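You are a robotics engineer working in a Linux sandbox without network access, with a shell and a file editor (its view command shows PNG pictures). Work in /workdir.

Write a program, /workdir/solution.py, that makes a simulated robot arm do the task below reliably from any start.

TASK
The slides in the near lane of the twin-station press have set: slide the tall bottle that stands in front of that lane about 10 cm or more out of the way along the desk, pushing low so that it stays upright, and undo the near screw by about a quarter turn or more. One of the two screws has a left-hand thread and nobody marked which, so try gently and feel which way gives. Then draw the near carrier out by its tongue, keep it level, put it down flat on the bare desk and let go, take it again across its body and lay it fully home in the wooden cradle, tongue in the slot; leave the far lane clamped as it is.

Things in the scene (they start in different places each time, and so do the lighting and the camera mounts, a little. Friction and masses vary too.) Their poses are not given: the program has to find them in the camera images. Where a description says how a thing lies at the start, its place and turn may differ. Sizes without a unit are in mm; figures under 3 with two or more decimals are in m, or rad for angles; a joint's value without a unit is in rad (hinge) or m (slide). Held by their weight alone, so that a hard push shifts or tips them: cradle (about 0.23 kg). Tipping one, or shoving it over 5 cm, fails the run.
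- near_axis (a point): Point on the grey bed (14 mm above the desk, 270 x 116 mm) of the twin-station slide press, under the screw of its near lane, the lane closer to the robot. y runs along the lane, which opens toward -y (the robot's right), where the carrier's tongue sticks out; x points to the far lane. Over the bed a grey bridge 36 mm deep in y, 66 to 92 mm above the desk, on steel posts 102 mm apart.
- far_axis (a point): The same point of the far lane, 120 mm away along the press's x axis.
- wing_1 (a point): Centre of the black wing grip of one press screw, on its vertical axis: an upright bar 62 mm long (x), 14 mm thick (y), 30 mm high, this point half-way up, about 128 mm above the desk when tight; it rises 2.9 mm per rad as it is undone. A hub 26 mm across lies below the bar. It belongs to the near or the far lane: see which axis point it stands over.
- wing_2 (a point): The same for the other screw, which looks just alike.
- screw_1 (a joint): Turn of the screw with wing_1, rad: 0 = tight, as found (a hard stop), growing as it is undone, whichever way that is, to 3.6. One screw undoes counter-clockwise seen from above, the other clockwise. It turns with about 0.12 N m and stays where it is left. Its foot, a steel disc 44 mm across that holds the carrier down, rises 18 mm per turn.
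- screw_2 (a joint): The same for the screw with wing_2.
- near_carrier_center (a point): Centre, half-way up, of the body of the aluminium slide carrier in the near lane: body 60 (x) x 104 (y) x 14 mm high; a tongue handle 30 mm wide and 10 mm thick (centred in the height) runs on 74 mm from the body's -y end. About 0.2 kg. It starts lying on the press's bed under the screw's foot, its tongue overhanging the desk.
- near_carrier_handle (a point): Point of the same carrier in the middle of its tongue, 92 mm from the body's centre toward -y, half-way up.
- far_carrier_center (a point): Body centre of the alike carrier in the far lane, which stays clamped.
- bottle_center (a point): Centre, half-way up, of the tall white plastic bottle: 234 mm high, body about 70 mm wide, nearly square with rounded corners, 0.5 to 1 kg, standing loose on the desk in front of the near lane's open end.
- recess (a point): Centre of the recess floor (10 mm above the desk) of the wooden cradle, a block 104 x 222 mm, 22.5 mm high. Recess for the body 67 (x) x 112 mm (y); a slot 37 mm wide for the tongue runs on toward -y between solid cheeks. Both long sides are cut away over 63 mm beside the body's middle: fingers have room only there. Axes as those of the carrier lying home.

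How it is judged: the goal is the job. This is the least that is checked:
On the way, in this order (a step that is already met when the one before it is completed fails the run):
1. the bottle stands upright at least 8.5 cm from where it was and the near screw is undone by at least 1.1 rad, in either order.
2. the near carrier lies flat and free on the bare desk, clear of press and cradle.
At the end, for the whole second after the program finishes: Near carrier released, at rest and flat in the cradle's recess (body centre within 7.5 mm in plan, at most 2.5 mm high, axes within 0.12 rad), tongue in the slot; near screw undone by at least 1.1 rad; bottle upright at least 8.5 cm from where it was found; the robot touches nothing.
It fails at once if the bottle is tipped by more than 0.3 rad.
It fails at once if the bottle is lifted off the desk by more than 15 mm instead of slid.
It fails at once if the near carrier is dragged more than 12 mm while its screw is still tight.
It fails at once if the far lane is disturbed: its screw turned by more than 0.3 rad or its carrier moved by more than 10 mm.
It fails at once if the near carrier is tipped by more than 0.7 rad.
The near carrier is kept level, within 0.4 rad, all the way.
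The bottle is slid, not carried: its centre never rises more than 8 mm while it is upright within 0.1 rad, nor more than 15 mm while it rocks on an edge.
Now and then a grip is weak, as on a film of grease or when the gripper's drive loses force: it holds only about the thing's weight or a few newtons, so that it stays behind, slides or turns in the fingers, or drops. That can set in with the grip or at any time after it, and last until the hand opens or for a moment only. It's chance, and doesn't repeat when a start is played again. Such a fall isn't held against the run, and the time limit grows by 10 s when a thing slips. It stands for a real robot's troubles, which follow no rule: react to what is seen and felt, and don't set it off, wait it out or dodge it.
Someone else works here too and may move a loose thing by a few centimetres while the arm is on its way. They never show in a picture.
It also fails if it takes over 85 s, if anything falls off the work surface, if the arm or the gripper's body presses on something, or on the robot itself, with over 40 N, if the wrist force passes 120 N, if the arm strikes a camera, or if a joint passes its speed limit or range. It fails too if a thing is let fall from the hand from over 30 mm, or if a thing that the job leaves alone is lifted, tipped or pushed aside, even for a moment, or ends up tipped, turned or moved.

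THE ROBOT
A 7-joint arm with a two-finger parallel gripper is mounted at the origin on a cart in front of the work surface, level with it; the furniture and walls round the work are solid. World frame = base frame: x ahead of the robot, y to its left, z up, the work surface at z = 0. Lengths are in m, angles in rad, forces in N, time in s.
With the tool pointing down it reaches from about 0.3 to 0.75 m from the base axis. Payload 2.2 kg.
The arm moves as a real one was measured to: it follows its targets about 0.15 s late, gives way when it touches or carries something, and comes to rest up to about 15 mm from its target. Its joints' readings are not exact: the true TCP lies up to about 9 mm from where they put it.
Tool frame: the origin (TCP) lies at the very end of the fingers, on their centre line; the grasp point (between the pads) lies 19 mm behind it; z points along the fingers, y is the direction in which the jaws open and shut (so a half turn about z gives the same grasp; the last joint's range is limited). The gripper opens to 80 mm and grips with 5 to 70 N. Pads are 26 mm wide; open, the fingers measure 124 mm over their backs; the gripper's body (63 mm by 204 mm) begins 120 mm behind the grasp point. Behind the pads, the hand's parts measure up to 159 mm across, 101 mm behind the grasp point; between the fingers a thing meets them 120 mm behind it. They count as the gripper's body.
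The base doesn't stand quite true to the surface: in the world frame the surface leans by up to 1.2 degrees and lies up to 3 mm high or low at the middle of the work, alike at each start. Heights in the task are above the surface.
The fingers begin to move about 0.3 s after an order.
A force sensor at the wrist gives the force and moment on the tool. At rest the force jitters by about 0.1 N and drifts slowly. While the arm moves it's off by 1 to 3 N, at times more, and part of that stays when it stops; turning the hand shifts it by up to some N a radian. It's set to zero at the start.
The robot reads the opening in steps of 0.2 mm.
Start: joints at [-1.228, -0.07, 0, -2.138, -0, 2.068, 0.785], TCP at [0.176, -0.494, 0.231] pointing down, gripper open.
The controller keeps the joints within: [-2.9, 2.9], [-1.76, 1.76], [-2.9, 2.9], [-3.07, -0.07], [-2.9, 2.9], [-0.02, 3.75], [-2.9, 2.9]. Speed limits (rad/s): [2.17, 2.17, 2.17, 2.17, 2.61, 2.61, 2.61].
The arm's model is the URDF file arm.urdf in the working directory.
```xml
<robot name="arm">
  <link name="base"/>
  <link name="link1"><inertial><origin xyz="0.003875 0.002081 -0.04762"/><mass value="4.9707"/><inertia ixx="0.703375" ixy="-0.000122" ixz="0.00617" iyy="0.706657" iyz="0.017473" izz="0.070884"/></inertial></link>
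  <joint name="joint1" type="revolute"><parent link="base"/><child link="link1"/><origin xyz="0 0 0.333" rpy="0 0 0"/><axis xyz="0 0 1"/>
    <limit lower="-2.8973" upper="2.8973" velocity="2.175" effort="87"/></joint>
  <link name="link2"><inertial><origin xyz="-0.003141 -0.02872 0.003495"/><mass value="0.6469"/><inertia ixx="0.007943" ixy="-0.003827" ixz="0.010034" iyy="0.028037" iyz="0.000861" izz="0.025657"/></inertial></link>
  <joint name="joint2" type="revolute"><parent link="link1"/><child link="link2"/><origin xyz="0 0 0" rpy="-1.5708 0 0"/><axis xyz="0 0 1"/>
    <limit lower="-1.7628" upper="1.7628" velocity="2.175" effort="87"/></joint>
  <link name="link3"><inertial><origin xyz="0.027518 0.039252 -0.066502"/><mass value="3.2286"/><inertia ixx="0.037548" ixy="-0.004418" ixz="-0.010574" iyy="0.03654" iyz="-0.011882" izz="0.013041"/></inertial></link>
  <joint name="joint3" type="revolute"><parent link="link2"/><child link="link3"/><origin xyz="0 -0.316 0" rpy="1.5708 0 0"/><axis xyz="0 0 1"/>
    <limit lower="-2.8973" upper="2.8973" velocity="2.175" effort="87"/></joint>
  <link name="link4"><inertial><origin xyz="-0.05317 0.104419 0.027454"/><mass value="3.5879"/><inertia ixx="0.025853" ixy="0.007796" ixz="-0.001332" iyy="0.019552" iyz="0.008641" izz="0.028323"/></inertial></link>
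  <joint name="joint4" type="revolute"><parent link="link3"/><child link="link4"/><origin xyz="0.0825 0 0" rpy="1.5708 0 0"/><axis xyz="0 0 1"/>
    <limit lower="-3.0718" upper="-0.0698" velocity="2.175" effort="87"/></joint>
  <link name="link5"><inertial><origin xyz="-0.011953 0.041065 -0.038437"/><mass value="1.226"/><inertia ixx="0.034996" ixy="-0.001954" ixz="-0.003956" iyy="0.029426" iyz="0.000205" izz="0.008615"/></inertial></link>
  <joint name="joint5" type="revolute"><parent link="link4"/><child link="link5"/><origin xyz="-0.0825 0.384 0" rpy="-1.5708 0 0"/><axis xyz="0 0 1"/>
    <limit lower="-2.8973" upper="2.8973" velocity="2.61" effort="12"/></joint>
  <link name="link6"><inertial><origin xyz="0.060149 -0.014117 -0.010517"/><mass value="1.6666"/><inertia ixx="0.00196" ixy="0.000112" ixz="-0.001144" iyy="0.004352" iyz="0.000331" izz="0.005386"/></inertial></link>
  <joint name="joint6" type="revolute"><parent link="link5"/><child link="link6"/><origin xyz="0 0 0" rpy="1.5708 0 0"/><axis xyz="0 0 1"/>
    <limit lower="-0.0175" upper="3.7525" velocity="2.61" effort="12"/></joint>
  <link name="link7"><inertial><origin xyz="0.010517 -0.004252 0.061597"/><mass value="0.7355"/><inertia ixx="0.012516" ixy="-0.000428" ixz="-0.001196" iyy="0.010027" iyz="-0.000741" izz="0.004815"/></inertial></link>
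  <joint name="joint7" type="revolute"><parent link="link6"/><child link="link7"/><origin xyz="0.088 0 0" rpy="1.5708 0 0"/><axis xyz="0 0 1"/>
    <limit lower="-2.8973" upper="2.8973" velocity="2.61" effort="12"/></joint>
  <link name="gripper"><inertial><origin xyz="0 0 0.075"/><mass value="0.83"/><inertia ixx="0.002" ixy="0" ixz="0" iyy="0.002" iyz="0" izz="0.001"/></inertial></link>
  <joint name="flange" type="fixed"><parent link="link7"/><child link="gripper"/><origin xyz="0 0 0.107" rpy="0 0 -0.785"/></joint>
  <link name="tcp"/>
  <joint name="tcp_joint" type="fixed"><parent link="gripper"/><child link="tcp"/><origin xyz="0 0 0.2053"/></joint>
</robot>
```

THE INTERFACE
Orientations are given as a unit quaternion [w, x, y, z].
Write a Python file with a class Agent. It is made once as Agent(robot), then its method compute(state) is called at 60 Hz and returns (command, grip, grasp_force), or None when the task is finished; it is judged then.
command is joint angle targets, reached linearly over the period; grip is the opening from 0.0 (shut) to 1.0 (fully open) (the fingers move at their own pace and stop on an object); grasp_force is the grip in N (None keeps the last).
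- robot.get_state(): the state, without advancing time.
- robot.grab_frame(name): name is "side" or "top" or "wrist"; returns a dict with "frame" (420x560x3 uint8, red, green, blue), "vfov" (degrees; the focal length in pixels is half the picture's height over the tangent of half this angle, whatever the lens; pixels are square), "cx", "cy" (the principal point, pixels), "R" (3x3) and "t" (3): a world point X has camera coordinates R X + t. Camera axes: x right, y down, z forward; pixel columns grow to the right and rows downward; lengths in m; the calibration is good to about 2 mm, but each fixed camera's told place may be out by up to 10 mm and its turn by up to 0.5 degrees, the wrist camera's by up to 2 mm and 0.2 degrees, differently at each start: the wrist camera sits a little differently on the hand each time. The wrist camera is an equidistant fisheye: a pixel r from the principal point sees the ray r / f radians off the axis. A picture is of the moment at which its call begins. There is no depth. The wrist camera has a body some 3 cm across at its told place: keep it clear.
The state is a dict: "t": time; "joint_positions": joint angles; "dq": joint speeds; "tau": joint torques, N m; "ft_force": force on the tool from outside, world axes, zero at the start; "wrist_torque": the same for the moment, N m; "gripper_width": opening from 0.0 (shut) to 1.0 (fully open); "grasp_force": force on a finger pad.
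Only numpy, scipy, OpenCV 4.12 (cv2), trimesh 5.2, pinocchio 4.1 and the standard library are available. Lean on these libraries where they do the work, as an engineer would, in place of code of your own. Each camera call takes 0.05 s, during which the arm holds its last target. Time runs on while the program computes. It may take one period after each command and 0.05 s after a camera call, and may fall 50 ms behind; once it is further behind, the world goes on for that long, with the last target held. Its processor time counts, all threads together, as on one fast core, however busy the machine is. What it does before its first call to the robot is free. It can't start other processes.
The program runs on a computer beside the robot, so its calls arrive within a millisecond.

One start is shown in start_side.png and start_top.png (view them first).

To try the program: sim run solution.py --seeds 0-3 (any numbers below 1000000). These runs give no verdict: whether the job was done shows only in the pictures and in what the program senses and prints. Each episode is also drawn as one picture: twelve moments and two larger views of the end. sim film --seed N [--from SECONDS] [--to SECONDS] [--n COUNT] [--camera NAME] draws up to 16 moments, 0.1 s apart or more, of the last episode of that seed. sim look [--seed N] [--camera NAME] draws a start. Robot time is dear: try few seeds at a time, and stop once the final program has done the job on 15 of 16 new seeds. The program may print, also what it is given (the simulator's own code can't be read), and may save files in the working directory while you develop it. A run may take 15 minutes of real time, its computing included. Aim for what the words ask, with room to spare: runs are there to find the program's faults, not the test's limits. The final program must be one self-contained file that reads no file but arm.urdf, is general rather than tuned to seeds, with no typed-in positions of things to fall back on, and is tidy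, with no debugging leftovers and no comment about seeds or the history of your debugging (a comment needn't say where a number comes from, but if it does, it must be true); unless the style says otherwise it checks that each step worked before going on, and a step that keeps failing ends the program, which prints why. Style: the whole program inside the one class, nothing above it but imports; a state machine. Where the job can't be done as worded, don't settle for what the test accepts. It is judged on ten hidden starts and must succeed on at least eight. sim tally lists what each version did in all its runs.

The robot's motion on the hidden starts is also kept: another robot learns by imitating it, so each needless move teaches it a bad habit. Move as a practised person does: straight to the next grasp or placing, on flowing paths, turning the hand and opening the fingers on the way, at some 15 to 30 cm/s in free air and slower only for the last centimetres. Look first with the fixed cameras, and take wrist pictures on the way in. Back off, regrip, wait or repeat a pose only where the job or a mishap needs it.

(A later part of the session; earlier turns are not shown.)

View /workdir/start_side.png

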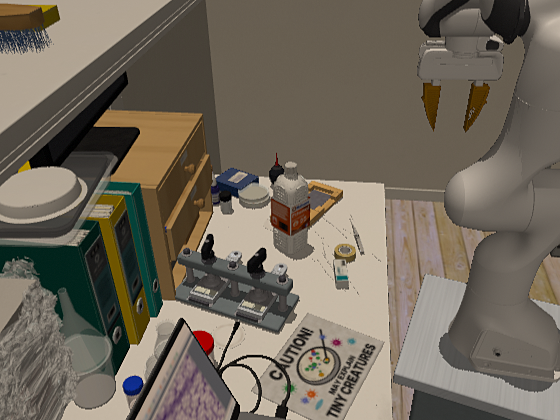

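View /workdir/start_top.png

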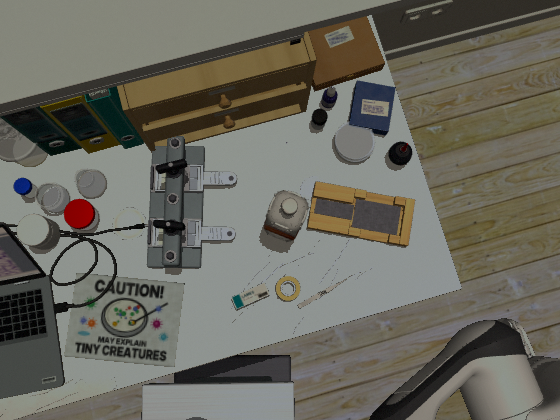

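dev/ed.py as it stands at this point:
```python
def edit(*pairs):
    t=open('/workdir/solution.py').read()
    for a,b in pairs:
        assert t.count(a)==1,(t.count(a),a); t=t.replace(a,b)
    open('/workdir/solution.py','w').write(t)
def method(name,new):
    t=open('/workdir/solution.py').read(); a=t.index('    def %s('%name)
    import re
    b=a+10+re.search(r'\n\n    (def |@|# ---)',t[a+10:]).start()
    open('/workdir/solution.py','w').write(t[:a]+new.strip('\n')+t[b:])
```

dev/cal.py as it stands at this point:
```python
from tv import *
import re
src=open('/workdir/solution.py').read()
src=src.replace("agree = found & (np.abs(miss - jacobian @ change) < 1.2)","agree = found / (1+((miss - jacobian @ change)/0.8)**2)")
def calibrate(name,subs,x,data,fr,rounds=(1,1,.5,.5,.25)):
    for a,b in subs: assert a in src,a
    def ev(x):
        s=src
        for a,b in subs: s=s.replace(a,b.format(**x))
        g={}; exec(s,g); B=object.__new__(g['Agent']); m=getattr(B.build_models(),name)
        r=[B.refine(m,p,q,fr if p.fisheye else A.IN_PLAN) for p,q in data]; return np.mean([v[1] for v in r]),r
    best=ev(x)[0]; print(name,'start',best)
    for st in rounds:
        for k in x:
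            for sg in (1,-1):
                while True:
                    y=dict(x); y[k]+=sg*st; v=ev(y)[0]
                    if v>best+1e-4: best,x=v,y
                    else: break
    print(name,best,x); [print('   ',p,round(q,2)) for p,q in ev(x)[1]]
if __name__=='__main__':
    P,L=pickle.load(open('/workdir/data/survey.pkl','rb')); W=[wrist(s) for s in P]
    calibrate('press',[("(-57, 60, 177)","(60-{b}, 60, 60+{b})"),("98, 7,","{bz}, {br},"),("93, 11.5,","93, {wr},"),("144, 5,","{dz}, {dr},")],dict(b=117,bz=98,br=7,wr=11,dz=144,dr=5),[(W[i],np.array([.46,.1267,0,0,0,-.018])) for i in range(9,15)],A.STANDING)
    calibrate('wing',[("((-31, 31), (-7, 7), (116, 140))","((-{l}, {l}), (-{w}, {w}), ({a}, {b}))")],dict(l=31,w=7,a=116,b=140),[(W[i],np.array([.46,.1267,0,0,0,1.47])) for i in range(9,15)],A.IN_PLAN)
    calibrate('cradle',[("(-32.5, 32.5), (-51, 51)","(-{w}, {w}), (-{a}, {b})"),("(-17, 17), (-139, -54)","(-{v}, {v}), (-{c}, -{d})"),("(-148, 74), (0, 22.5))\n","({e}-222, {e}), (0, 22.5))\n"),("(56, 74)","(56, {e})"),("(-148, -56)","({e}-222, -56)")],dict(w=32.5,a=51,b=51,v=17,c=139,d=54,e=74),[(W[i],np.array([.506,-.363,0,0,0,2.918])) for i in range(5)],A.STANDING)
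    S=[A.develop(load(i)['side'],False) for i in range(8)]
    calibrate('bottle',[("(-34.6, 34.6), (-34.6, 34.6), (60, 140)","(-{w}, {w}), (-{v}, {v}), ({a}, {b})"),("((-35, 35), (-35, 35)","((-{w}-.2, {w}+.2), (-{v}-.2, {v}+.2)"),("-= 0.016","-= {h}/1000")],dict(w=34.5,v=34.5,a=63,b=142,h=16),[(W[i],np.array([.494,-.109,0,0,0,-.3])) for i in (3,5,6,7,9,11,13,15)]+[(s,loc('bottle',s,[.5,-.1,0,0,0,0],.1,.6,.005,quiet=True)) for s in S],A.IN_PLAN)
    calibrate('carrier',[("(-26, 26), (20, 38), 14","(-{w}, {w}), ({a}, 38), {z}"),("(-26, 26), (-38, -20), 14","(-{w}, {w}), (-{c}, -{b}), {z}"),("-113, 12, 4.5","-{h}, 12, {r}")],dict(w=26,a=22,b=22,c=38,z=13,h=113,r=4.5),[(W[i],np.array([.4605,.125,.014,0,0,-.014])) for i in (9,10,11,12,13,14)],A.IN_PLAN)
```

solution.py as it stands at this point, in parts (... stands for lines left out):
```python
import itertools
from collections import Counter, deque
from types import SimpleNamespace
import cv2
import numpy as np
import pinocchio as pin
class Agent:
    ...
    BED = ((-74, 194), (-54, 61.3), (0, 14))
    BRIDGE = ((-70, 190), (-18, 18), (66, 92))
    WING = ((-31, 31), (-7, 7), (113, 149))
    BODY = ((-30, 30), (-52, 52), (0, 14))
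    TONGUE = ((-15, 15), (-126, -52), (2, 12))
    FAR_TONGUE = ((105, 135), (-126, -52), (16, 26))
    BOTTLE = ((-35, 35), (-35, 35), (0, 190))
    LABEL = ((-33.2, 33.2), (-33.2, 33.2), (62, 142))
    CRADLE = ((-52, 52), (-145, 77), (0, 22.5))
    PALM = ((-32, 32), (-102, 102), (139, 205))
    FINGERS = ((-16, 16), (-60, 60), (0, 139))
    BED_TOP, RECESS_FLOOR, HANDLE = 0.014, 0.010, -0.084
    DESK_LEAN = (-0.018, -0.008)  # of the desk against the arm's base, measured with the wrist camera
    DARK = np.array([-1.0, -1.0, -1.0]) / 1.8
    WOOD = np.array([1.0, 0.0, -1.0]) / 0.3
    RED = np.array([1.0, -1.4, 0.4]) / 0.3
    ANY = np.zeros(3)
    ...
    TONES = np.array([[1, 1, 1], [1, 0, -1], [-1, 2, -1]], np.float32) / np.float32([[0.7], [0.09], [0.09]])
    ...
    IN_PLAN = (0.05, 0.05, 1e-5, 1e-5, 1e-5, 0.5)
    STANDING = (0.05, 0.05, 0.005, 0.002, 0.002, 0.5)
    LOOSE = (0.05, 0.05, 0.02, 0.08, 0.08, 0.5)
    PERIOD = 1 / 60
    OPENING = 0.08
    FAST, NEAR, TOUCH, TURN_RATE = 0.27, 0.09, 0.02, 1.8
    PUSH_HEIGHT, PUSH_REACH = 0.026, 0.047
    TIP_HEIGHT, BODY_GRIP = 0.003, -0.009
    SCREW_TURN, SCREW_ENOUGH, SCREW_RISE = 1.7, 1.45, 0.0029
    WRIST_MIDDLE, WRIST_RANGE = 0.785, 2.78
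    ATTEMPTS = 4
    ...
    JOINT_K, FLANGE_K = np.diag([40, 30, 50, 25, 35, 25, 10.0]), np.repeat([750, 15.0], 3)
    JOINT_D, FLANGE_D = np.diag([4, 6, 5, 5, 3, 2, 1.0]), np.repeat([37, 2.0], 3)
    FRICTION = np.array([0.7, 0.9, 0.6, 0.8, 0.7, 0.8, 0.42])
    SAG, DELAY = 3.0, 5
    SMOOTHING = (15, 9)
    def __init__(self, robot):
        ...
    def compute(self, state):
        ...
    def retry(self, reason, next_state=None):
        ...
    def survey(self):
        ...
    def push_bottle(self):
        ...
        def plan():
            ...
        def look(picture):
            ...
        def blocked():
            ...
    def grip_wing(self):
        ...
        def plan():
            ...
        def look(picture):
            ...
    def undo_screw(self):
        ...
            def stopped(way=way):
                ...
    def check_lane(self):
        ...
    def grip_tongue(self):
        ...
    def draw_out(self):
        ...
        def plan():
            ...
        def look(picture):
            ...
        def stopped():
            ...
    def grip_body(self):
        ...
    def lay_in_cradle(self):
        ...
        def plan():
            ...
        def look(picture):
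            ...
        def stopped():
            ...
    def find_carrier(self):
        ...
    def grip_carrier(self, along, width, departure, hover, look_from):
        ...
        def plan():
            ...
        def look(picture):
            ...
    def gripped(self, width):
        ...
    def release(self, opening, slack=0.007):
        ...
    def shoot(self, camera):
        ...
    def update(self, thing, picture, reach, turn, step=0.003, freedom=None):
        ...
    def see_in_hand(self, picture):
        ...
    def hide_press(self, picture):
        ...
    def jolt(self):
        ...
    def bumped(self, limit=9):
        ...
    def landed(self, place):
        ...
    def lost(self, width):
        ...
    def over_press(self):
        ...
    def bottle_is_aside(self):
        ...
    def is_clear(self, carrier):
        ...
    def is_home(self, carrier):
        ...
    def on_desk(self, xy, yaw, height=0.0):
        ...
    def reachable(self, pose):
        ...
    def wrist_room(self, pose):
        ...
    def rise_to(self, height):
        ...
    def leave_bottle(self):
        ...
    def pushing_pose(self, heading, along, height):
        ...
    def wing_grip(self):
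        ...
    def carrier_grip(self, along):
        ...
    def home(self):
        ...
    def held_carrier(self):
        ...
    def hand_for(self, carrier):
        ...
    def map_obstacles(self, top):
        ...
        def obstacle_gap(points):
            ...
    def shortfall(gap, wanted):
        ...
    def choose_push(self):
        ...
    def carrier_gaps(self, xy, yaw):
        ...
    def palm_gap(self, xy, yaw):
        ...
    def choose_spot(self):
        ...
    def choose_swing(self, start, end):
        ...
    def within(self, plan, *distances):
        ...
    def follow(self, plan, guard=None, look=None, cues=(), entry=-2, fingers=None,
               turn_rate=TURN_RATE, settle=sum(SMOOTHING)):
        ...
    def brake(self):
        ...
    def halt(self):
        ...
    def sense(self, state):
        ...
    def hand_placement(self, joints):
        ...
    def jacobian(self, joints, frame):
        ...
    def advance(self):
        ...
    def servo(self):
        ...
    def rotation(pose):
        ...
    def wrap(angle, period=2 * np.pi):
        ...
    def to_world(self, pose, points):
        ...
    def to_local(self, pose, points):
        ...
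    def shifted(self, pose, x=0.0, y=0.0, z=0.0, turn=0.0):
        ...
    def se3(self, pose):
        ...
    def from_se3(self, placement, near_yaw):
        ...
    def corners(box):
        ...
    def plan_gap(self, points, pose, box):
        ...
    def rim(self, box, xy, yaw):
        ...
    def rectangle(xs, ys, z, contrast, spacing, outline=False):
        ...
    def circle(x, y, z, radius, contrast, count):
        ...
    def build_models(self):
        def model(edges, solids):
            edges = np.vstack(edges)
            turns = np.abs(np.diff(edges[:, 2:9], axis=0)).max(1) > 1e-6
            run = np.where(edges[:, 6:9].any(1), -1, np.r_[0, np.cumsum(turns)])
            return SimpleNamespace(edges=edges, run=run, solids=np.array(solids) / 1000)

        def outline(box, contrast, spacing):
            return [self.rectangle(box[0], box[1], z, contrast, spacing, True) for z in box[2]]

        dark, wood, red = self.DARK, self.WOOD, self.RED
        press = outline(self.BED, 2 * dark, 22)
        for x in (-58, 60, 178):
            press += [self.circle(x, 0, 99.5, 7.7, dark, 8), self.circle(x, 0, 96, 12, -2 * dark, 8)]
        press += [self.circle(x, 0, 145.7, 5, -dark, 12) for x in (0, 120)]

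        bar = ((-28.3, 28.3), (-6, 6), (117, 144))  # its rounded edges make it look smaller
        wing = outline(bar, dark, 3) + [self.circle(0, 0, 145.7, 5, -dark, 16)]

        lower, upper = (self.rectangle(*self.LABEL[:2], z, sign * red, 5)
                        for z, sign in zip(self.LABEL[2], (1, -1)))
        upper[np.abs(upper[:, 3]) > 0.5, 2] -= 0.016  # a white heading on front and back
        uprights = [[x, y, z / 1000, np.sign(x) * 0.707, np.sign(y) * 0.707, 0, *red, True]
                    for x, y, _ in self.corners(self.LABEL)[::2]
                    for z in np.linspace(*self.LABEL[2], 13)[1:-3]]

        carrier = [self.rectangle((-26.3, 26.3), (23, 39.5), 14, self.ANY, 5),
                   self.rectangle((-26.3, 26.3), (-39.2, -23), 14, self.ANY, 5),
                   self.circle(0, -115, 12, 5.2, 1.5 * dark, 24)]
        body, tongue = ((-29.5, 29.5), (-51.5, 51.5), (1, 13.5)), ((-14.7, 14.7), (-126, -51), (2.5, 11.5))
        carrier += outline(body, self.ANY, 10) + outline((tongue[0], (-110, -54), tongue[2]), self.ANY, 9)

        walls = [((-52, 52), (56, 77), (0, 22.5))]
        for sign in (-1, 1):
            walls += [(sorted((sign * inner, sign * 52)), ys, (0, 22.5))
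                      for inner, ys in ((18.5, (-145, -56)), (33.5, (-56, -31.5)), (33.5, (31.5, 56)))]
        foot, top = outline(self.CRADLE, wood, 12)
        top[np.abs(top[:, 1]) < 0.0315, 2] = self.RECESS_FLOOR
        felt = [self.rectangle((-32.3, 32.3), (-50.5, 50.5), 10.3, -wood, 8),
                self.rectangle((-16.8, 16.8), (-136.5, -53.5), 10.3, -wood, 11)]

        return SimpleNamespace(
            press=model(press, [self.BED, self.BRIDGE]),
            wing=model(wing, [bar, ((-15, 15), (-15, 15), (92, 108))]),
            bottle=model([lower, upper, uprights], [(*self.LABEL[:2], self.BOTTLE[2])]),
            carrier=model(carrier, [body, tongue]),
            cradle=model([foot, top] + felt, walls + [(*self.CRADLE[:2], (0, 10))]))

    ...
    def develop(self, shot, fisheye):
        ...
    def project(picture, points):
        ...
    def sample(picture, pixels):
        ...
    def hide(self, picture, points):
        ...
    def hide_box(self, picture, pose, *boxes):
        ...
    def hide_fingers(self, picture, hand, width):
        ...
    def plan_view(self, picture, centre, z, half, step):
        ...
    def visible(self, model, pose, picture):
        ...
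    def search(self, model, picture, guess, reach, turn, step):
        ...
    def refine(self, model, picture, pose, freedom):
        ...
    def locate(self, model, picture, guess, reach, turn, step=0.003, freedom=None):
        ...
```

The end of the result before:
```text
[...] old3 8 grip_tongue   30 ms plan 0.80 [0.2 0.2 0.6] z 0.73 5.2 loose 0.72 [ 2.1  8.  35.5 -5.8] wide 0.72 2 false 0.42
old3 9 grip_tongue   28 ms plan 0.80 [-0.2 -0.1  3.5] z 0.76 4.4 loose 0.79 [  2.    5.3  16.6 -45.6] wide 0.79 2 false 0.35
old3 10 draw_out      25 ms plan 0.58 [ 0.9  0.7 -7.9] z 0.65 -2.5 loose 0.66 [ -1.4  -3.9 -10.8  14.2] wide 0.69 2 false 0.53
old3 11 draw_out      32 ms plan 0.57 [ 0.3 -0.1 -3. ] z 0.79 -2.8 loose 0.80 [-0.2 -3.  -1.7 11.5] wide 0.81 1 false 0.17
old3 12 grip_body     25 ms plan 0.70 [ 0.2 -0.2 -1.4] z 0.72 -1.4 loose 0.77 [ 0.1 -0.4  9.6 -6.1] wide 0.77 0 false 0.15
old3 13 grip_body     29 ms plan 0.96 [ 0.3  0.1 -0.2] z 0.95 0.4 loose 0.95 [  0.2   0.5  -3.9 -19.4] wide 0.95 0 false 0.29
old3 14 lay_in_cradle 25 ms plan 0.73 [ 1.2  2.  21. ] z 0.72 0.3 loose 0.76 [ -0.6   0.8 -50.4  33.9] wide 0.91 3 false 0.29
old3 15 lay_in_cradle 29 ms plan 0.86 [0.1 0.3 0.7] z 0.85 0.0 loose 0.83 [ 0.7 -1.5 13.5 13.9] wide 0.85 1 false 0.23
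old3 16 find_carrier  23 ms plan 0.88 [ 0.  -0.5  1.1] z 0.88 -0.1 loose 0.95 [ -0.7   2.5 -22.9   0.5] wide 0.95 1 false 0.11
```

```bash
cd /workdir/dev; cat > cal4.py <<'E'
from cal import *
D=[]
for n in range(4):
  L,S,F=pickle.load(open(f'/workdir/data/old{n}.pkl','rb')); last={f[0]:f for f in F if f[1]=='carrier'}
  A.press=[f[3] for f in F if f[1]=='press'][-1]; cr=[f[3] for f in F if f[1]=='cradle' and f[0]==15]
  seen=set()
  for a,b in zip(L,L[1:]):
    key=(a['name'],b['name'],b['grip']>a['grip'])
    if key in seen: continue
    if key[2] and a['name'] in('draw_out','lay_in_cradle') or a['name']!=b['name'] and b['name'] in('draw_out','lay_in_cradle'):
        seen.add(key); h=b['hand']; print(n,key,'above desk plane %.1f'%((h[2]-A.on_desk(h[:2],0)[2])*1e3),'cradle %.1f'%((h[2]-cr[0][2])*1e3) if cr else '')
  for k,f in last.items():
    if k>16: continue
    g=f[3].copy(); g[3:5]=A.DESK_LEAN; st=S[k]['st']; h=S[k]['hand']
    if st=='draw_out':
        if k==11: continue
        g[2]=A.on_desk(g[:2],0,.014)[2]
    elif st=='lay_in_cradle':
        if n==1 and k==15: continue
        g[2]=h[2]-.003
    elif g[1]<-.25: g[2]=cr[0][2]+.01
    p=masked(S,f); D.append((p,loc('carrier',p,g,.02,.06,fr=A.IN_PLAN,quiet=True)))
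calibrate('carrier',[("(-26.3, 26.3), (23, 39.5), 14","(-{w}, {w}), ({a}, {c}), {z}"),("(-26.3, 26.3), (-39.2, -23), 14","(-{w}, {w}), (-{d}, -{a}), {z}"),("-115, 12, 5.2","-{h}, {hz}, {r}"),("(-29.5, 29.5), (-51.5, 51.5), (1, 13.5)","(-{bw}, {bw}), (-{bl}, {bl}), (1, {z}-.5)"),("(-14.7, 14.7)","(-{t}, {t})")],dict(w=26.3,a=23,c=39.5,d=39.2,z=14,h=115,hz=12,r=5.2,bw=29.5,bl=51.5,t=14.7),D,A.IN_PLAN,(.6,.3,.3))
E
OMP_NUM_THREADS=1 python cal4.py | head -20
```

```text
0 ('grip_tongue', 'draw_out', False) above desk plane 16.8 cradle 12.1
0 ('draw_out', 'draw_out', True) above desk plane 1.5 cradle -0.7
0 ('grip_body', 'lay_in_cradle', False) above desk plane 3.1 cradle -0.5
0 ('lay_in_cradle', 'find_carrier', True) above desk plane 13.5 cradle 16.3
1 ('grip_tongue', 'draw_out', False) above desk plane 16.7 cradle 12.0
1 ('draw_out', 'draw_out', True) above desk plane 4.6 cradle 2.3
1 ('grip_body', 'lay_in_cradle', False) above desk plane 3.0 cradle -0.6
1 ('lay_in_cradle', 'find_carrier', True) above desk plane 13.9 cradle 16.9
2 ('grip_tongue', 'draw_out', False) above desk plane 16.7 
2 ('draw_out', 'draw_out', True) above desk plane 2.4 
2 ('grip_body', 'lay_in_cradle', False) above desk plane 2.9 
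2 ('lay_in_cradle', 'find_carrier', True) above desk plane 16.5 
3 ('grip_tongue', 'draw_out', False) above desk plane 16.7 cradle 13.2
3 ('draw_out', 'draw_out', True) above desk plane 2.4 cradle 1.2
3 ('grip_body', 'lay_in_cradle', False) above desk plane 2.7 cradle 0.4
3 ('lay_in_cradle', 'find_carrier', True) above desk plane 13.3 cradle 15.8
carrier start 0.6115938042718253
carrier 0.7601361531954596 {'w': 25.7, 'a': 23, 'c': 37.99999999999999, 'd': 38.6, 'z': 13.699999999999996, 'h': 113.80000000000001, 'hz': 12.9, 'r': 4.9, 'bw': 30.1, 'bl': 52.099999999999994, 't': 15.299999999999999}
    [ 0.4598  0.1252  0.0105 -0.018  -0.008  -0.0131] 0.78
    [ 0.4595  0.1254  0.0105 -0.018  -0.008  -0.0142] 0.73
```

```bash
cd /workdir/dev; python - <<'E'
from ed import *
edit(("(-26.3, 26.3), (23, 39.5), 14","(-25.7, 25.7), (23, 38.2), 13.7"),("(-26.3, 26.3), (-39.2, -23), 14","(-25.7, 25.7), (-38.5, -23), 13.7"),("-115, 12, 5.2","-114, 12.8, 5"),("(-29.5, 29.5), (-51.5, 51.5), (1, 13.5)","(-30, 30), (-52, 52), (1, 13.2)"),("(-14.7, 14.7)","(-15.1, 15.1)"))
E
cat > cal5.py <<'E'
from cal import *
D=[]
for n in (0,1,3):
  L,S,F=pickle.load(open(f'/workdir/data/old{n}.pkl','rb')); A.press=[f[3] for f in F if f[1]=='press'][-1]
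  for f in F:
    if f[1]=='cradle' and 14<=f[0]<=16: D.append((masked(S,f),A.on_desk(f[3][:2],f[3][5])))
calibrate('cradle',[("(-32.3, 32.3), (-50.5, 50.5), 10.3","(-{w}, {w}), (-{a}, {a}), 10.3"),("(-16.8, 16.8), (-136.5, -53.5)","(-{v}, {v}), (-{c}, -{d})"),("outline(self.CRADLE, wood, 12)","outline(((-{x}, {x}), (-{f}, {e}), (0, {z})), wood, 12)"),("((-52, 52), (56, 77), (0, 22.5))","((-{x}, {x}), (56, {e}), (0, {z}))"),("sign * 52)), ys, (0, 22.5))","sign * {x})), ys, (0, {z}))"),("(-145, -56)","(-{f}, -56)"),("(*self.CRADLE[:2], (0, 10))","((-{x}, {x}), (-{f}, {e}), (0, 10))")],dict(w=32,a=50,v=16.6,c=135.5,d=53.2,e=76,f=143.5,x=51.5,z=22),D,A.IN_PLAN,(.6,.3,.3))
E
OMP_NUM_THREADS=1 python cal5.py
```

```text
cradle start 0.7820967192517839
cradle 0.8059077497328809 {'w': 32, 'a': 50.3, 'v': 16.900000000000002, 'c': 136.70000000000002, 'd': 52.900000000000006, 'e': 76.3, 'f': 142.9, 'x': 51.5, 'z': 22}
    [ 0.5079 -0.3598  0.0056 -0.018  -0.008   2.9207] 0.9
    [ 0.5077 -0.3596  0.0056 -0.018  -0.008   2.9234] 0.75
    [ 0.5079 -0.3603  0.0056 -0.018  -0.008   2.9205] 0.8
    [ 0.4982 -0.3792  0.0058 -0.018  -0.008   2.9737] 0.88
    [ 0.4985 -0.3802  0.0059 -0.018  -0.008   2.9773] 0.76
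    [ 0.4983 -0.3808  0.0059 -0.018  -0.008   2.9746] 0.8
    [ 0.4729 -0.3235  0.0048 -0.018  -0.008   2.9072] 0.84
    [ 0.4725 -0.3238  0.0048 -0.018  -0.008   2.9106] 0.71
    [ 0.4724 -0.3247  0.0048 -0.018  -0.008   2.9087] 0.81
```

```bash
cd /workdir; sed -n 1,520p solution.py
```

```text
import itertools
from collections import Counter, deque
from types import SimpleNamespace

import cv2
import numpy as np
import pinocchio as pin


class Agent:
    """Clears the bottle away, undoes the near screw and moves the near carrier to the cradle.

    A state machine: each state is a generator that yields once per control period and returns
    the name of the next state.

    A pose is (x, y, z, lean about x, lean about y, yaw). A thing's origin is on its underside;
    the press's is under the near screw. The hand's pose is that of the TCP, with z up along the
    fingers and x toward the wrist camera. Boxes are (x range, y range, z range) in mm; all other
    lengths are in m, except in the edge models.
    """

    BED = ((-74, 194), (-54, 61.3), (0, 14))
    BRIDGE = ((-70, 190), (-18, 18), (66, 92))
    WING = ((-31, 31), (-7, 7), (113, 149))
    BODY = ((-30, 30), (-52, 52), (0, 14))
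    TONGUE = ((-15, 15), (-126, -52), (2, 12))
    FAR_TONGUE = ((105, 135), (-126, -52), (16, 26))
    BOTTLE = ((-35, 35), (-35, 35), (0, 190))
    LABEL = ((-33.2, 33.2), (-33.2, 33.2), (62, 142))
    CRADLE = ((-52, 52), (-145, 77), (0, 22.5))
    PALM = ((-32, 32), (-102, 102), (139, 205))
    FINGERS = ((-16, 16), (-60, 60), (0, 139))
    BED_TOP, RECESS_FLOOR, HANDLE = 0.014, 0.010, -0.084
    DESK_LEAN = (-0.018, -0.008)  # of the desk against the arm's base, measured with the wrist camera

    DARK = np.array([-1.0, -1.0, -1.0]) / 1.8
    WOOD = np.array([1.0, 0.0, -1.0]) / 0.3
    RED = np.array([1.0, -1.4, 0.4]) / 0.3
    ANY = np.zeros(3)
    # Brightness and two hues from log(R, G, B), each scaled so that 1 is a clear difference.
    TONES = np.array([[1, 1, 1], [1, 0, -1], [-1, 2, -1]], np.float32) / np.float32([[0.7], [0.09], [0.09]])

    # How far a fit may stray from its first guess in each of the six coordinates.
    IN_PLAN = (0.05, 0.05, 1e-5, 1e-5, 1e-5, 0.5)
    STANDING = (0.05, 0.05, 0.005, 0.002, 0.002, 0.5)
    LOOSE = (0.05, 0.05, 0.02, 0.08, 0.08, 0.5)

    PERIOD = 1 / 60
    OPENING = 0.08
    FAST, NEAR, TOUCH, TURN_RATE = 0.27, 0.09, 0.02, 1.8
    PUSH_HEIGHT, PUSH_REACH = 0.026, 0.047
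    TIP_HEIGHT, BODY_GRIP = 0.003, -0.009
    SCREW_TURN, SCREW_ENOUGH, SCREW_RISE = 1.7, 1.45, 0.0029
    WRIST_MIDDLE, WRIST_RANGE = 0.785, 2.78
    ATTEMPTS = 4

    # The arm's own servo, approximately: joint and flange stiffness and damping, dry friction,
    # the weight that it does not make up for, and its delay in periods.
    JOINT_K, FLANGE_K = np.diag([40, 30, 50, 25, 35, 25, 10.0]), np.repeat([750, 15.0], 3)
    JOINT_D, FLANGE_D = np.diag([4, 6, 5, 5, 3, 2, 1.0]), np.repeat([37, 2.0], 3)
    FRICTION = np.array([0.7, 0.9, 0.6, 0.8, 0.7, 0.8, 0.42])
    SAG, DELAY = 3.0, 5
    SMOOTHING = (15, 9)

    def __init__(self, robot):
        cv2.setNumThreads(1)
        self.robot = robot
        self.arm = pin.buildModelFromUrdf("arm.urdf")
        self.arm_data = self.arm.createData()
        self.tcp_frame, self.flange_frame = (self.arm.getFrameId(n) for n in ("tcp", "gripper"))
        self.models = self.build_models()

        self.press = self.wing = self.bottle = self.cradle = self.carrier = None
        self.press_seen_by = {}
        self.obstacle_gap = None
        self.bottle_origins = []
        self.pushed = self.rested = False
        self.tight_yaw, self.undo_way, self.undone = None, 0, 0.0
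        self.in_hand = None

        self.opening, self.grip_force, self.payload = self.OPENING, 30.0, 0.0
        self.lead = None
        self.route = deque()
        self.turn_rate = self.TURN_RATE
        self.soft = self.shooting = False
        self.friction_sign, self.trim = np.zeros(7), np.zeros(7)

        self.states = {
            "survey": self.survey, "push_bottle": self.push_bottle, "grip_wing": self.grip_wing,
            "undo_screw": self.undo_screw, "check_lane": self.check_lane,
            "grip_tongue": self.grip_tongue, "draw_out": self.draw_out, "grip_body": self.grip_body,
            "lay_in_cradle": self.lay_in_cradle, "find_carrier": self.find_carrier}
        self.failures = Counter()
        self.state_name, self.running = "survey", self.survey()

    # ------------------------------------------------------------------ state machine

    def compute(self, state):
        self.sense(state)
        while self.state_name not in ("done", "failed"):
            try:
                next(self.running)
                return self.servo(), self.opening / self.OPENING, self.grip_force
            except StopIteration as end:
                self.state_name = end.value
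                if end.value in self.states:
                    self.running = self.states[end.value]()
        return None

    def retry(self, reason, next_state=None):
        """Note that the present state failed; name the state that tries again, or give up."""
        self.failures[self.state_name] += 1
        if self.failures[self.state_name] >= self.ATTEMPTS:
            print(f"{self.time:.1f} s: giving up, {self.state_name} keeps failing: {reason}")
            return "failed"
        print(f"{self.time:.1f} s: {self.state_name}: {reason}; trying again")
        return next_state or self.state_name

    def survey(self):
        """Find everything with the fixed cameras, anywhere within the arm's reach."""
        models = self.models
        self.press_seen_by = {}
        top = yield from self.shoot("top")
        side = yield from self.shoot("side")
        middle, reach = np.array([0.525, 0, 0, *self.DESK_LEAN, 0]), (0.225, 0.5)
        self.press = self.locate(models.press, top, middle, reach, 0.4, 0.004)
        self.cradle = self.locate(models.cradle, top, middle, reach, np.pi, 0.009)
        if self.press is None or self.cradle is None:
            return self.retry("the top camera does not show both press and cradle")
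        self.wing = self.locate(models.wing, top, self.press, 0.003, np.pi / 2)
        self.bottle = self.locate(models.bottle, side, self.shifted(self.press, y=-0.25), 0.15,
                                  np.pi / 2, 0.005)
        if self.wing is None or self.bottle is None:
            return self.retry("the near wing or the bottle is not to be seen")
        from_side = self.locate(models.press, side, self.press, 0.05, 0.03, 0.004)
        self.press_seen_by = {"top": self.press, "side": self.press if from_side is None else from_side}
        self.bottle[:3] += self.press[:3] - self.press_seen_by["side"][:3]
        self.bottle_origins = [self.bottle[:2]]
        self.map_obstacles(top)
        return "push_bottle"

    def push_bottle(self):
        """Slide the bottle aside with both fingertips, low down, the palm leaning back from it."""
        self.opening = self.OPENING
        departure = [self.rise_to(0.19)] if self.over_press() else []
        heading, distance = self.choose_push()
        sightings = []

        def plan():
            back = -self.PUSH_REACH
            return departure + [
                (self.pushing_pose(heading, back - 0.085, 0.14), self.FAST),
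                (self.pushing_pose(heading, back - 0.035, self.PUSH_HEIGHT + 0.022), 0.18),
                (self.pushing_pose(heading, back - 0.012, self.PUSH_HEIGHT), 0.08),
                (self.pushing_pose(heading, back + 0.008, self.PUSH_HEIGHT), 0.045),
                (self.pushing_pose(heading, back + distance, self.PUSH_HEIGHT), 0.1)]

        def look(picture):
            nonlocal heading, distance
            sightings.append(self.update("bottle", picture, 0.06, 0.5, 0.004))
            heading, distance = self.choose_push()
            return len(sightings) < 2 or any(sightings)

        def blocked():
            if len(self.route) <= 4 and self.hand[2] < 0.135:
                self.opening = 0.03
            return self.jolt()[2] > 10 or np.linalg.norm(self.wrench[:2]) > 25

        cues = [lambda z=z: len(self.route) <= 4 and self.hand[2] < z for z in (0.135, 0.095)]
        arrived = yield from self.follow(plan, blocked, look, cues, entry=-4, settle=20)
        if not self.pushed:
            self.bottle_origins[1:] = [self.bottle[:2]]
        way = np.array([np.cos(heading), np.sin(heading)])
        travel = max((self.hand[:2] - self.bottle[:2]) @ way + self.PUSH_REACH, 0)
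        self.pushed |= travel > 0
        squared_up = self.bottle[5] + self.wrap(self.hand[5] - self.bottle[5], np.pi / 2)
        self.bottle = self.on_desk(self.bottle[:2] + travel * way, squared_up)
        if not (arrived and self.pad_force > 0.1 and self.bottle_is_aside()):
            yield from self.follow(lambda: [self.leave_bottle(), plan()[-5]])
            if not (self.update("bottle", (yield from self.shoot("side")), 0.15, np.pi / 2, 0.005)
                    and self.bottle_is_aside()):
                return self.retry("the bottle is not out of the way")
        return "check_lane" if self.undone > self.SCREW_ENOUGH else "grip_wing"

    def grip_wing(self):
        self.opening = 0.044
        departure = [self.rise_to(0.19)]
        if not self.over_press():
            over = self.shifted(self.press, x=0.015, y=-0.075, z=0.18)
            over[5] = 0.2 * self.hand[5] + 0.8 * self.wing_grip()[5]
            departure = [self.leave_bottle(), (over, self.FAST)]

        def plan():
            grip = self.wing_grip()
            return departure + [(self.shifted(grip, z=0.058), 0.22), (grip, self.NEAR)]

        def look(picture):
            self.update("press", picture, 0.03, 0.04)
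            self.wing = np.r_[self.shifted(self.press, z=self.SCREW_RISE * self.undone)[:5], self.wing[5]]
            self.update("wing", picture, 0.006, 0.25, 0.002, self.IN_PLAN)
            return True

        cues = self.within(plan, 0.09, 0.055)
        arrived = yield from self.follow(plan, self.bumped, look, cues, fingers=(0.0, 30))
        if arrived and (yield from self.gripped(0.014)):
            if self.tight_yaw is None:
                self.tight_yaw = self.wing[5]
            return "undo_screw"
        yield from self.release(0.05)
        return self.retry("no firm grip on the wing")

    def undo_screw(self):
        """Twist gently; carry on if the screw gives, and go the other way if it does not."""
        start, width, free_torque = self.hand.copy(), self.width, self.free_wrench[5]
        room = self.wrist_room(start)
        for way in [self.undo_way] if self.undo_way else [1, -1]:
            def stopped(way=way):
                limit = 0.33 if way * (self.hand[5] - start[5]) < 0.15 else 0.8
                return -way * (self.wrench[5] - free_torque) > limit or abs(self.width - width) > 0.003

            angle = min(self.SCREW_TURN - self.undone, room[way])
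            tried = start + [0, 0, 0, 0, 0, way * 0.16]
            end = start + [0, 0, self.SCREW_RISE * angle, 0, 0, way * angle]
            if (yield from self.follow(lambda: [(tried, self.NEAR)], stopped, turn_rate=0.22, settle=0)):
                yield from self.follow(lambda: [(end, self.NEAR)], stopped, turn_rate=1.4,
                                       fingers=(0.052, self.grip_force))
            if way * (self.hand[5] - start[5]) > 0.25:
                break
        yield from self.release(0.052, 0.016)
        self.wing[2] += self.hand[2] - start[2]
        self.wing[5] += self.hand[5] - start[5]
        self.update("wing", (yield from self.shoot("wrist")), 0.006, np.pi / 2, 0.002, self.IN_PLAN)
        self.undone = (way * (self.wing[5] - self.tight_yaw) + 0.5) % np.pi - 0.5
        if self.undone > 0.2:
            self.undo_way = way
        if self.undone < self.SCREW_ENOUGH:
            return self.retry(f"the screw is undone by only {self.undone:.2f} rad", "grip_wing")
        return "check_lane"

    def check_lane(self):
        """See whether the loose things are still where they were left."""
        top = yield from self.shoot("top")
        self.update("cradle", top, 0.07, 0.4, 0.006)
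        self.update("bottle", top, 0.06, 0.3, 0.003)
        if not self.bottle_is_aside():
            return self.retry("the bottle is in the way", "push_bottle")
        self.carrier = self.shifted(self.press, z=self.BED_TOP)
        return "grip_tongue"

    def grip_tongue(self):
        self.opening = 0.052
        departure = []
        if self.over_press():
            over = self.shifted(self.press, y=-0.06, z=0.165)
            over[5] = (self.hand[5] + self.carrier_grip(self.HANDLE)[5]) / 2
            departure = [self.rise_to(0.172), (over, self.FAST)]
        if (yield from self.grip_carrier(self.HANDLE, 0.030, departure, 0.06, (0.075, 0.045))):
            return "draw_out"
        return self.retry("no firm grip on the tongue", "find_carrier")

    def draw_out(self):
        """Draw the carrier out along the lane, level, and lower it until it meets the desk."""
        spot = self.choose_spot()
        first_hold, width = self.in_hand, self.width
        along = self.to_local(self.press, self.carrier[:3])[1]
        past_posts = self.shifted(self.carrier, y=min(-0.06 - along, 0), z=0.0015)
        level = past_posts[2] - spot[2]

        def plan():
            return [(self.hand_for(pose), speed) for pose, speed in (
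                (past_posts, 0.1), (self.shifted(spot, z=max(level, 0.006)), 0.11),
                (self.shifted(spot, z=0.005), 0.05), (self.shifted(spot, z=-0.01), self.TOUCH))]

        def look(picture):
            self.hide_press(picture)
            return (self.see_in_hand(picture)
                    and np.linalg.norm(self.in_hand.translation - first_hold.translation) < 0.012)

        def stopped():
            return self.lost(width) or self.bumped(14) or self.landed(spot)

        self.payload = 2.0
        yield from self.follow(plan, stopped, look, self.within(plan, 0.1, 0.05), entry=-3)
        self.carrier = self.held_carrier()
        down = not self.lost(width) and np.linalg.norm(self.carrier[:3] - spot[:3]) < 0.008
        if not down:
            return self.retry("the carrier did not come along to the desk", "find_carrier")
        yield from self.release(self.OPENING)
        self.carrier[2:5] = spot[2:5]
        return "grip_body"

    def grip_body(self):
        self.opening = self.OPENING
        departure = [self.rise_to(0.035)] if self.hand[2] < 0.03 else []
        if (yield from self.grip_carrier(self.BODY_GRIP, 0.060, departure, 0.045, (0.075, 0.036))):
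            self.rested = True
            return "lay_in_cradle"
        return self.retry("no firm grip on the carrier's body", "find_carrier")

    def lay_in_cradle(self):
        """Carry the carrier low, turning it on the way, and lower it until it meets the floor."""
        start, width = self.held_carrier(), self.width
        departure = [(self.hand_for(self.on_desk(start[:2], start[5], 0.042)), 0.13)]
        above = self.hand_for(self.shifted(self.cradle, z=0.045))
        departure += [(pose, 0.24) for pose in self.choose_swing(departure[0][0], above)]
        sightings = []

        def plan():
            return departure + [(self.hand_for(self.shifted(self.cradle, z=z)), speed) for z, speed in (
                (0.045, 0.15), (0.017, 0.035), (self.RECESS_FLOOR - 0.012, self.TOUCH))]

        def look(picture):
            if not self.see_in_hand(picture):
                return False
            self.hide_box(picture, self.bottle, self.BOTTLE)
            sightings.append(self.update("cradle", picture, 0.06, 0.35, 0.005))
            return len(sightings) < 2 or any(sightings)

        def stopped():
            if abs(self.width - width) < 0.002:
                self.carrier = self.held_carrier()
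            return self.lost(width) or self.bumped(7) or self.landed(self.home())

        self.payload = 2.0
        yield from self.follow(plan, stopped, look, self.within(plan, 0.11, 0.045), entry=-3)
        if self.lost(width):
            return self.retry("the carrier slipped from the fingers", "find_carrier")
        if not self.is_home(self.held_carrier()):
            held = self.see_in_hand((yield from self.shoot("wrist")))
            square = np.linalg.norm(self.in_hand.rotation[:2, 2]) < 0.1
            again = held and square and self.failures["lay_in_cradle"] % 2 == 0
            return self.retry("the carrier did not come down in the recess", None if again else "find_carrier")
        return "find_carrier"

    def find_carrier(self):
        """Let go, draw the hand up, see where the carrier lies and decide what is left to do."""
        yield from self.release(self.OPENING)
        height = 0.08 + 0.04 * self.failures["find_carrier"]
        yield from self.follow(lambda: [self.rise_to(height)])
        picture = yield from self.shoot("wrist")
        self.hide_press(picture)
        guess = self.on_desk(self.carrier[:2], self.carrier[5], self.RECESS_FLOOR)
        found = self.locate(self.models.carrier, picture, guess, 0.13, 1.2, freedom=self.LOOSE)
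        if found is not None and np.linalg.norm(found[3:5] - self.DESK_LEAN) < 0.045:
            found[3:5] = self.DESK_LEAN
            found = self.locate(self.models.carrier, picture, found, 0, 0)
        if found is None:
            return self.retry("the carrier is not to be seen")
        self.carrier = found
        self.hide_box(picture, found, self.BODY, self.TONGUE)
        self.update("cradle", picture, 0.05, 0.3, 0.005)
        if self.rested and self.is_home(found):
            print(f"{self.time:.1f} s: the carrier lies home in the cradle")
            return "done"
        return "grip_body" if self.rested or self.is_clear(found) else "grip_tongue"

    # ------------------------------------------------------------------ shared steps and checks

    def grip_carrier(self, along, width, departure, hover, look_from):
        """Come down over the carrier and close across it; true if the grip is good."""
        sightings = []

        def plan():
            grip = self.carrier_grip(along)
            return departure + [(self.shifted(grip, z=hover), 0.2), (grip, 0.075)]

        def look(picture):
            self.hide_press(picture)
            sightings.append(self.update("carrier", picture, 0.05, 0.4, freedom=self.IN_PLAN))
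            if len(sightings) < len(look_from):
                return True
            placed = along == self.HANDLE or self.rested or self.is_clear(self.carrier)
            return any(sightings) and placed

        arrived = yield from self.follow(plan, lambda: self.bumped(7), look,
                                         self.within(plan, *look_from), fingers=(0.0, 65))
        if not arrived and np.linalg.norm((self.hand - self.carrier_grip(along))[:3]) < 0.007:
            touched = self.shifted(self.hand, z=0.0015)
            arrived = yield from self.follow(lambda: [(touched, self.NEAR)], fingers=(0.0, 65))
        if not (arrived and (yield from self.gripped(width))):
            return False
        self.in_hand = self.se3(self.hand).inverse() * self.se3(self.carrier)
        self.soft = False
        return True

    def gripped(self, width):
        """Wait for the closing fingers to stop; true if they press on something of that width."""
        self.soft, self.free_wrench = True, self.wrench
        widths, deadline = deque(maxlen=6), self.time + 1.3
        while self.time < deadline:
            widths.append(self.width)
            if len(widths) == 6 and np.ptp(widths) < 0.0005 and self.pad_force > 0.6 * self.grip_force:
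                break
            yield
        self.halt()
        return abs(self.width - width) < 0.004 and self.pad_force > 0.6 * self.grip_force

    def release(self, opening, slack=0.007):
        """Open the fingers and wait until they stand clear of what they held."""
        wanted, deadline = min(self.width + slack, opening - 0.002), self.time + 1.5
        self.opening, self.soft, self.payload = opening, True, 0.0
        while self.width < wanted and self.time < deadline:
            yield
        self.halt()
        self.soft = False

    def shoot(self, camera):
        """Take a picture. A fixed camera's is shifted so that it agrees on where the press is."""
        self.shooting = True
        yield
        self.shooting = False
        shot = dict(self.robot.grab_frame(camera))
        if camera in self.press_seen_by:
            shot["t"] = shot["t"] - np.dot(shot["R"], (self.press - self.press_seen_by[camera])[:3])
        picture = self.develop(shot, camera == "wrist")
        if camera == "wrist":
            self.hide_fingers(picture, self.hand, self.width)
        else:
            self.hide_box(picture, self.hand, self.PALM, self.FINGERS)
        picture.hand = self.se3(self.hand)
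        self.sense(self.robot.get_state())
        return picture

    def update(self, thing, picture, reach, turn, step=0.003, freedom=None):
        """Correct a thing's pose from a picture; true if it was seen."""
        pose = self.locate(getattr(self.models, thing), picture, getattr(self, thing),
                           reach, turn, step, freedom)
        if pose is not None:
            setattr(self, thing, pose)
        return pose is not None

    def see_in_hand(self, picture):
        """Correct how the carrier sits between the fingers, and blank it; false if it is gone."""
        expected = self.from_se3(picture.hand * self.in_hand, 0)
        pose = self.locate(self.models.carrier, picture, expected, 0.02, 0.03, freedom=self.LOOSE)
        if pose is not None and np.all(np.abs(pose - expected)[2:5] < (0.004, 0.04, 0.04)):
            pose[2:5] = expected[2:5]
            pose = self.locate(self.models.carrier, picture, pose, 0, 0, freedom=self.IN_PLAN)
        if pose is None:
            return False
        self.in_hand = picture.hand.inverse() * self.se3(pose)
        self.hide_box(picture, pose, self.BODY, self.TONGUE)
        return True

    def hide_press(self, picture):
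        if np.linalg.norm(self.hand[:2] - self.press[:2]) < 0.3:
            self.hide_box(picture, self.press, self.BRIDGE)
            self.hide_box(picture, self.wing, self.WING)

    def jolt(self):
        """The change of force in the last half second, which leaves out the sensor's drift."""
        return self.wrench[:3] - np.mean(list(self.wrenches)[:15], 0)[:3]

    def bumped(self, limit=9):
        return np.linalg.norm(self.jolt()) > limit

    def landed(self, place):
        return self.held_carrier()[2] < place[2] + 0.004 and self.jolt()[2] > 3.2

    def lost(self, width):
        return abs(self.width - width) > 0.005

    def over_press(self):
        return self.to_local(self.press, self.hand[:3])[1] > -0.05

    def bottle_is_aside(self):
        moved = min(np.linalg.norm(self.bottle[:2] - origin) for origin in self.bottle_origins)
        return moved > 0.1 and self.to_local(self.press, self.bottle[:3])[0] > 0.125

    def is_clear(self, carrier):
        return min(self.carrier_gaps(carrier[:2], carrier[5])[:2])[0] > 0.005

    def is_home(self, carrier):
        error = self.se3(self.home()).inverse() * self.se3(carrier)
        return (np.linalg.norm(error.translation[:2]) < 0.007 and error.translation[2] < 0.0045
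                and np.linalg.norm(pin.log3(error.rotation)) < 0.08)

    # ------------------------------------------------------------------ choosing poses

    def on_desk(self, xy, yaw, height=0.0):
        dx, dy = xy - self.press[:2]
        z = self.press[2] + self.DESK_LEAN[0] * dy - self.DESK_LEAN[1] * dx
        return np.r_[xy, z + height, self.DESK_LEAN, yaw]

    def reachable(self, pose):
        """The same hand pose with its yaw in the turn that the last joint covers."""
        middle = np.arctan2(pose[1], pose[0]) + self.WRIST_MIDDLE
        return np.r_[pose[:5], middle + self.wrap(pose[5] - middle)]

    def wrist_room(self, pose):
        """How far the hand can turn from a pose, counter-clockwise (1) and clockwise (-1)."""
        turned = pose[5] - np.arctan2(pose[1], pose[0]) - self.WRIST_MIDDLE
        return {way: self.WRIST_RANGE - way * turned for way in (1, -1)}

    def rise_to(self, height):
        z = max(self.on_desk(self.lead[:2], 0, height)[2], self.lead[2])
        return np.r_[self.lead[:2], z, self.lead[3:]], 0.16

    def leave_bottle(self):
        away = self.lead[:2] - self.bottle[:2]
        return self.lead + np.r_[0.04 * away / np.linalg.norm(away), 0.035, 0, 0, 0], 0.2

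    def pushing_pose(self, heading, along, height):
        """The hand on the line of the push, leaning as far as the elbow's range allows there."""
        xy = self.bottle[:2] + along * np.array([np.cos(heading), np.sin(heading)])
        bearing = np.arctan2(xy[1], xy[0])
        lean = np.clip((np.linalg.norm(xy) - 0.32) / 0.33, 0, 0.3)
        return np.r_[self.on_desk(xy, 0, height)[:3], lean * np.sin(bearing), -lean * np.cos(bearing),
                     np.pi + min(heading, bearing + 0.38)]

    def wing_grip(self):
        """Of the two grips across the wing, the one that leaves the wrist more room to undo it."""
        grips = [self.reachable(self.shifted(self.wing, z=0.121, turn=turn)) for turn in (0, np.pi)]
        ways = [self.undo_way] if self.undo_way else [1, -1]
        return max(grips, key=lambda grip: -0.01 * abs(grip[5] - self.hand[5]) + min(
            self.SCREW_TURN - self.undone, *(self.wrist_room(grip)[way] for way in ways)))

    def carrier_grip(self, along):
        """The grip across the carrier, fingertips just above its underside, camera over its body."""
        return self.reachable(self.shifted(self.carrier, y=along, z=self.TIP_HEIGHT, turn=np.pi / 2))
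```

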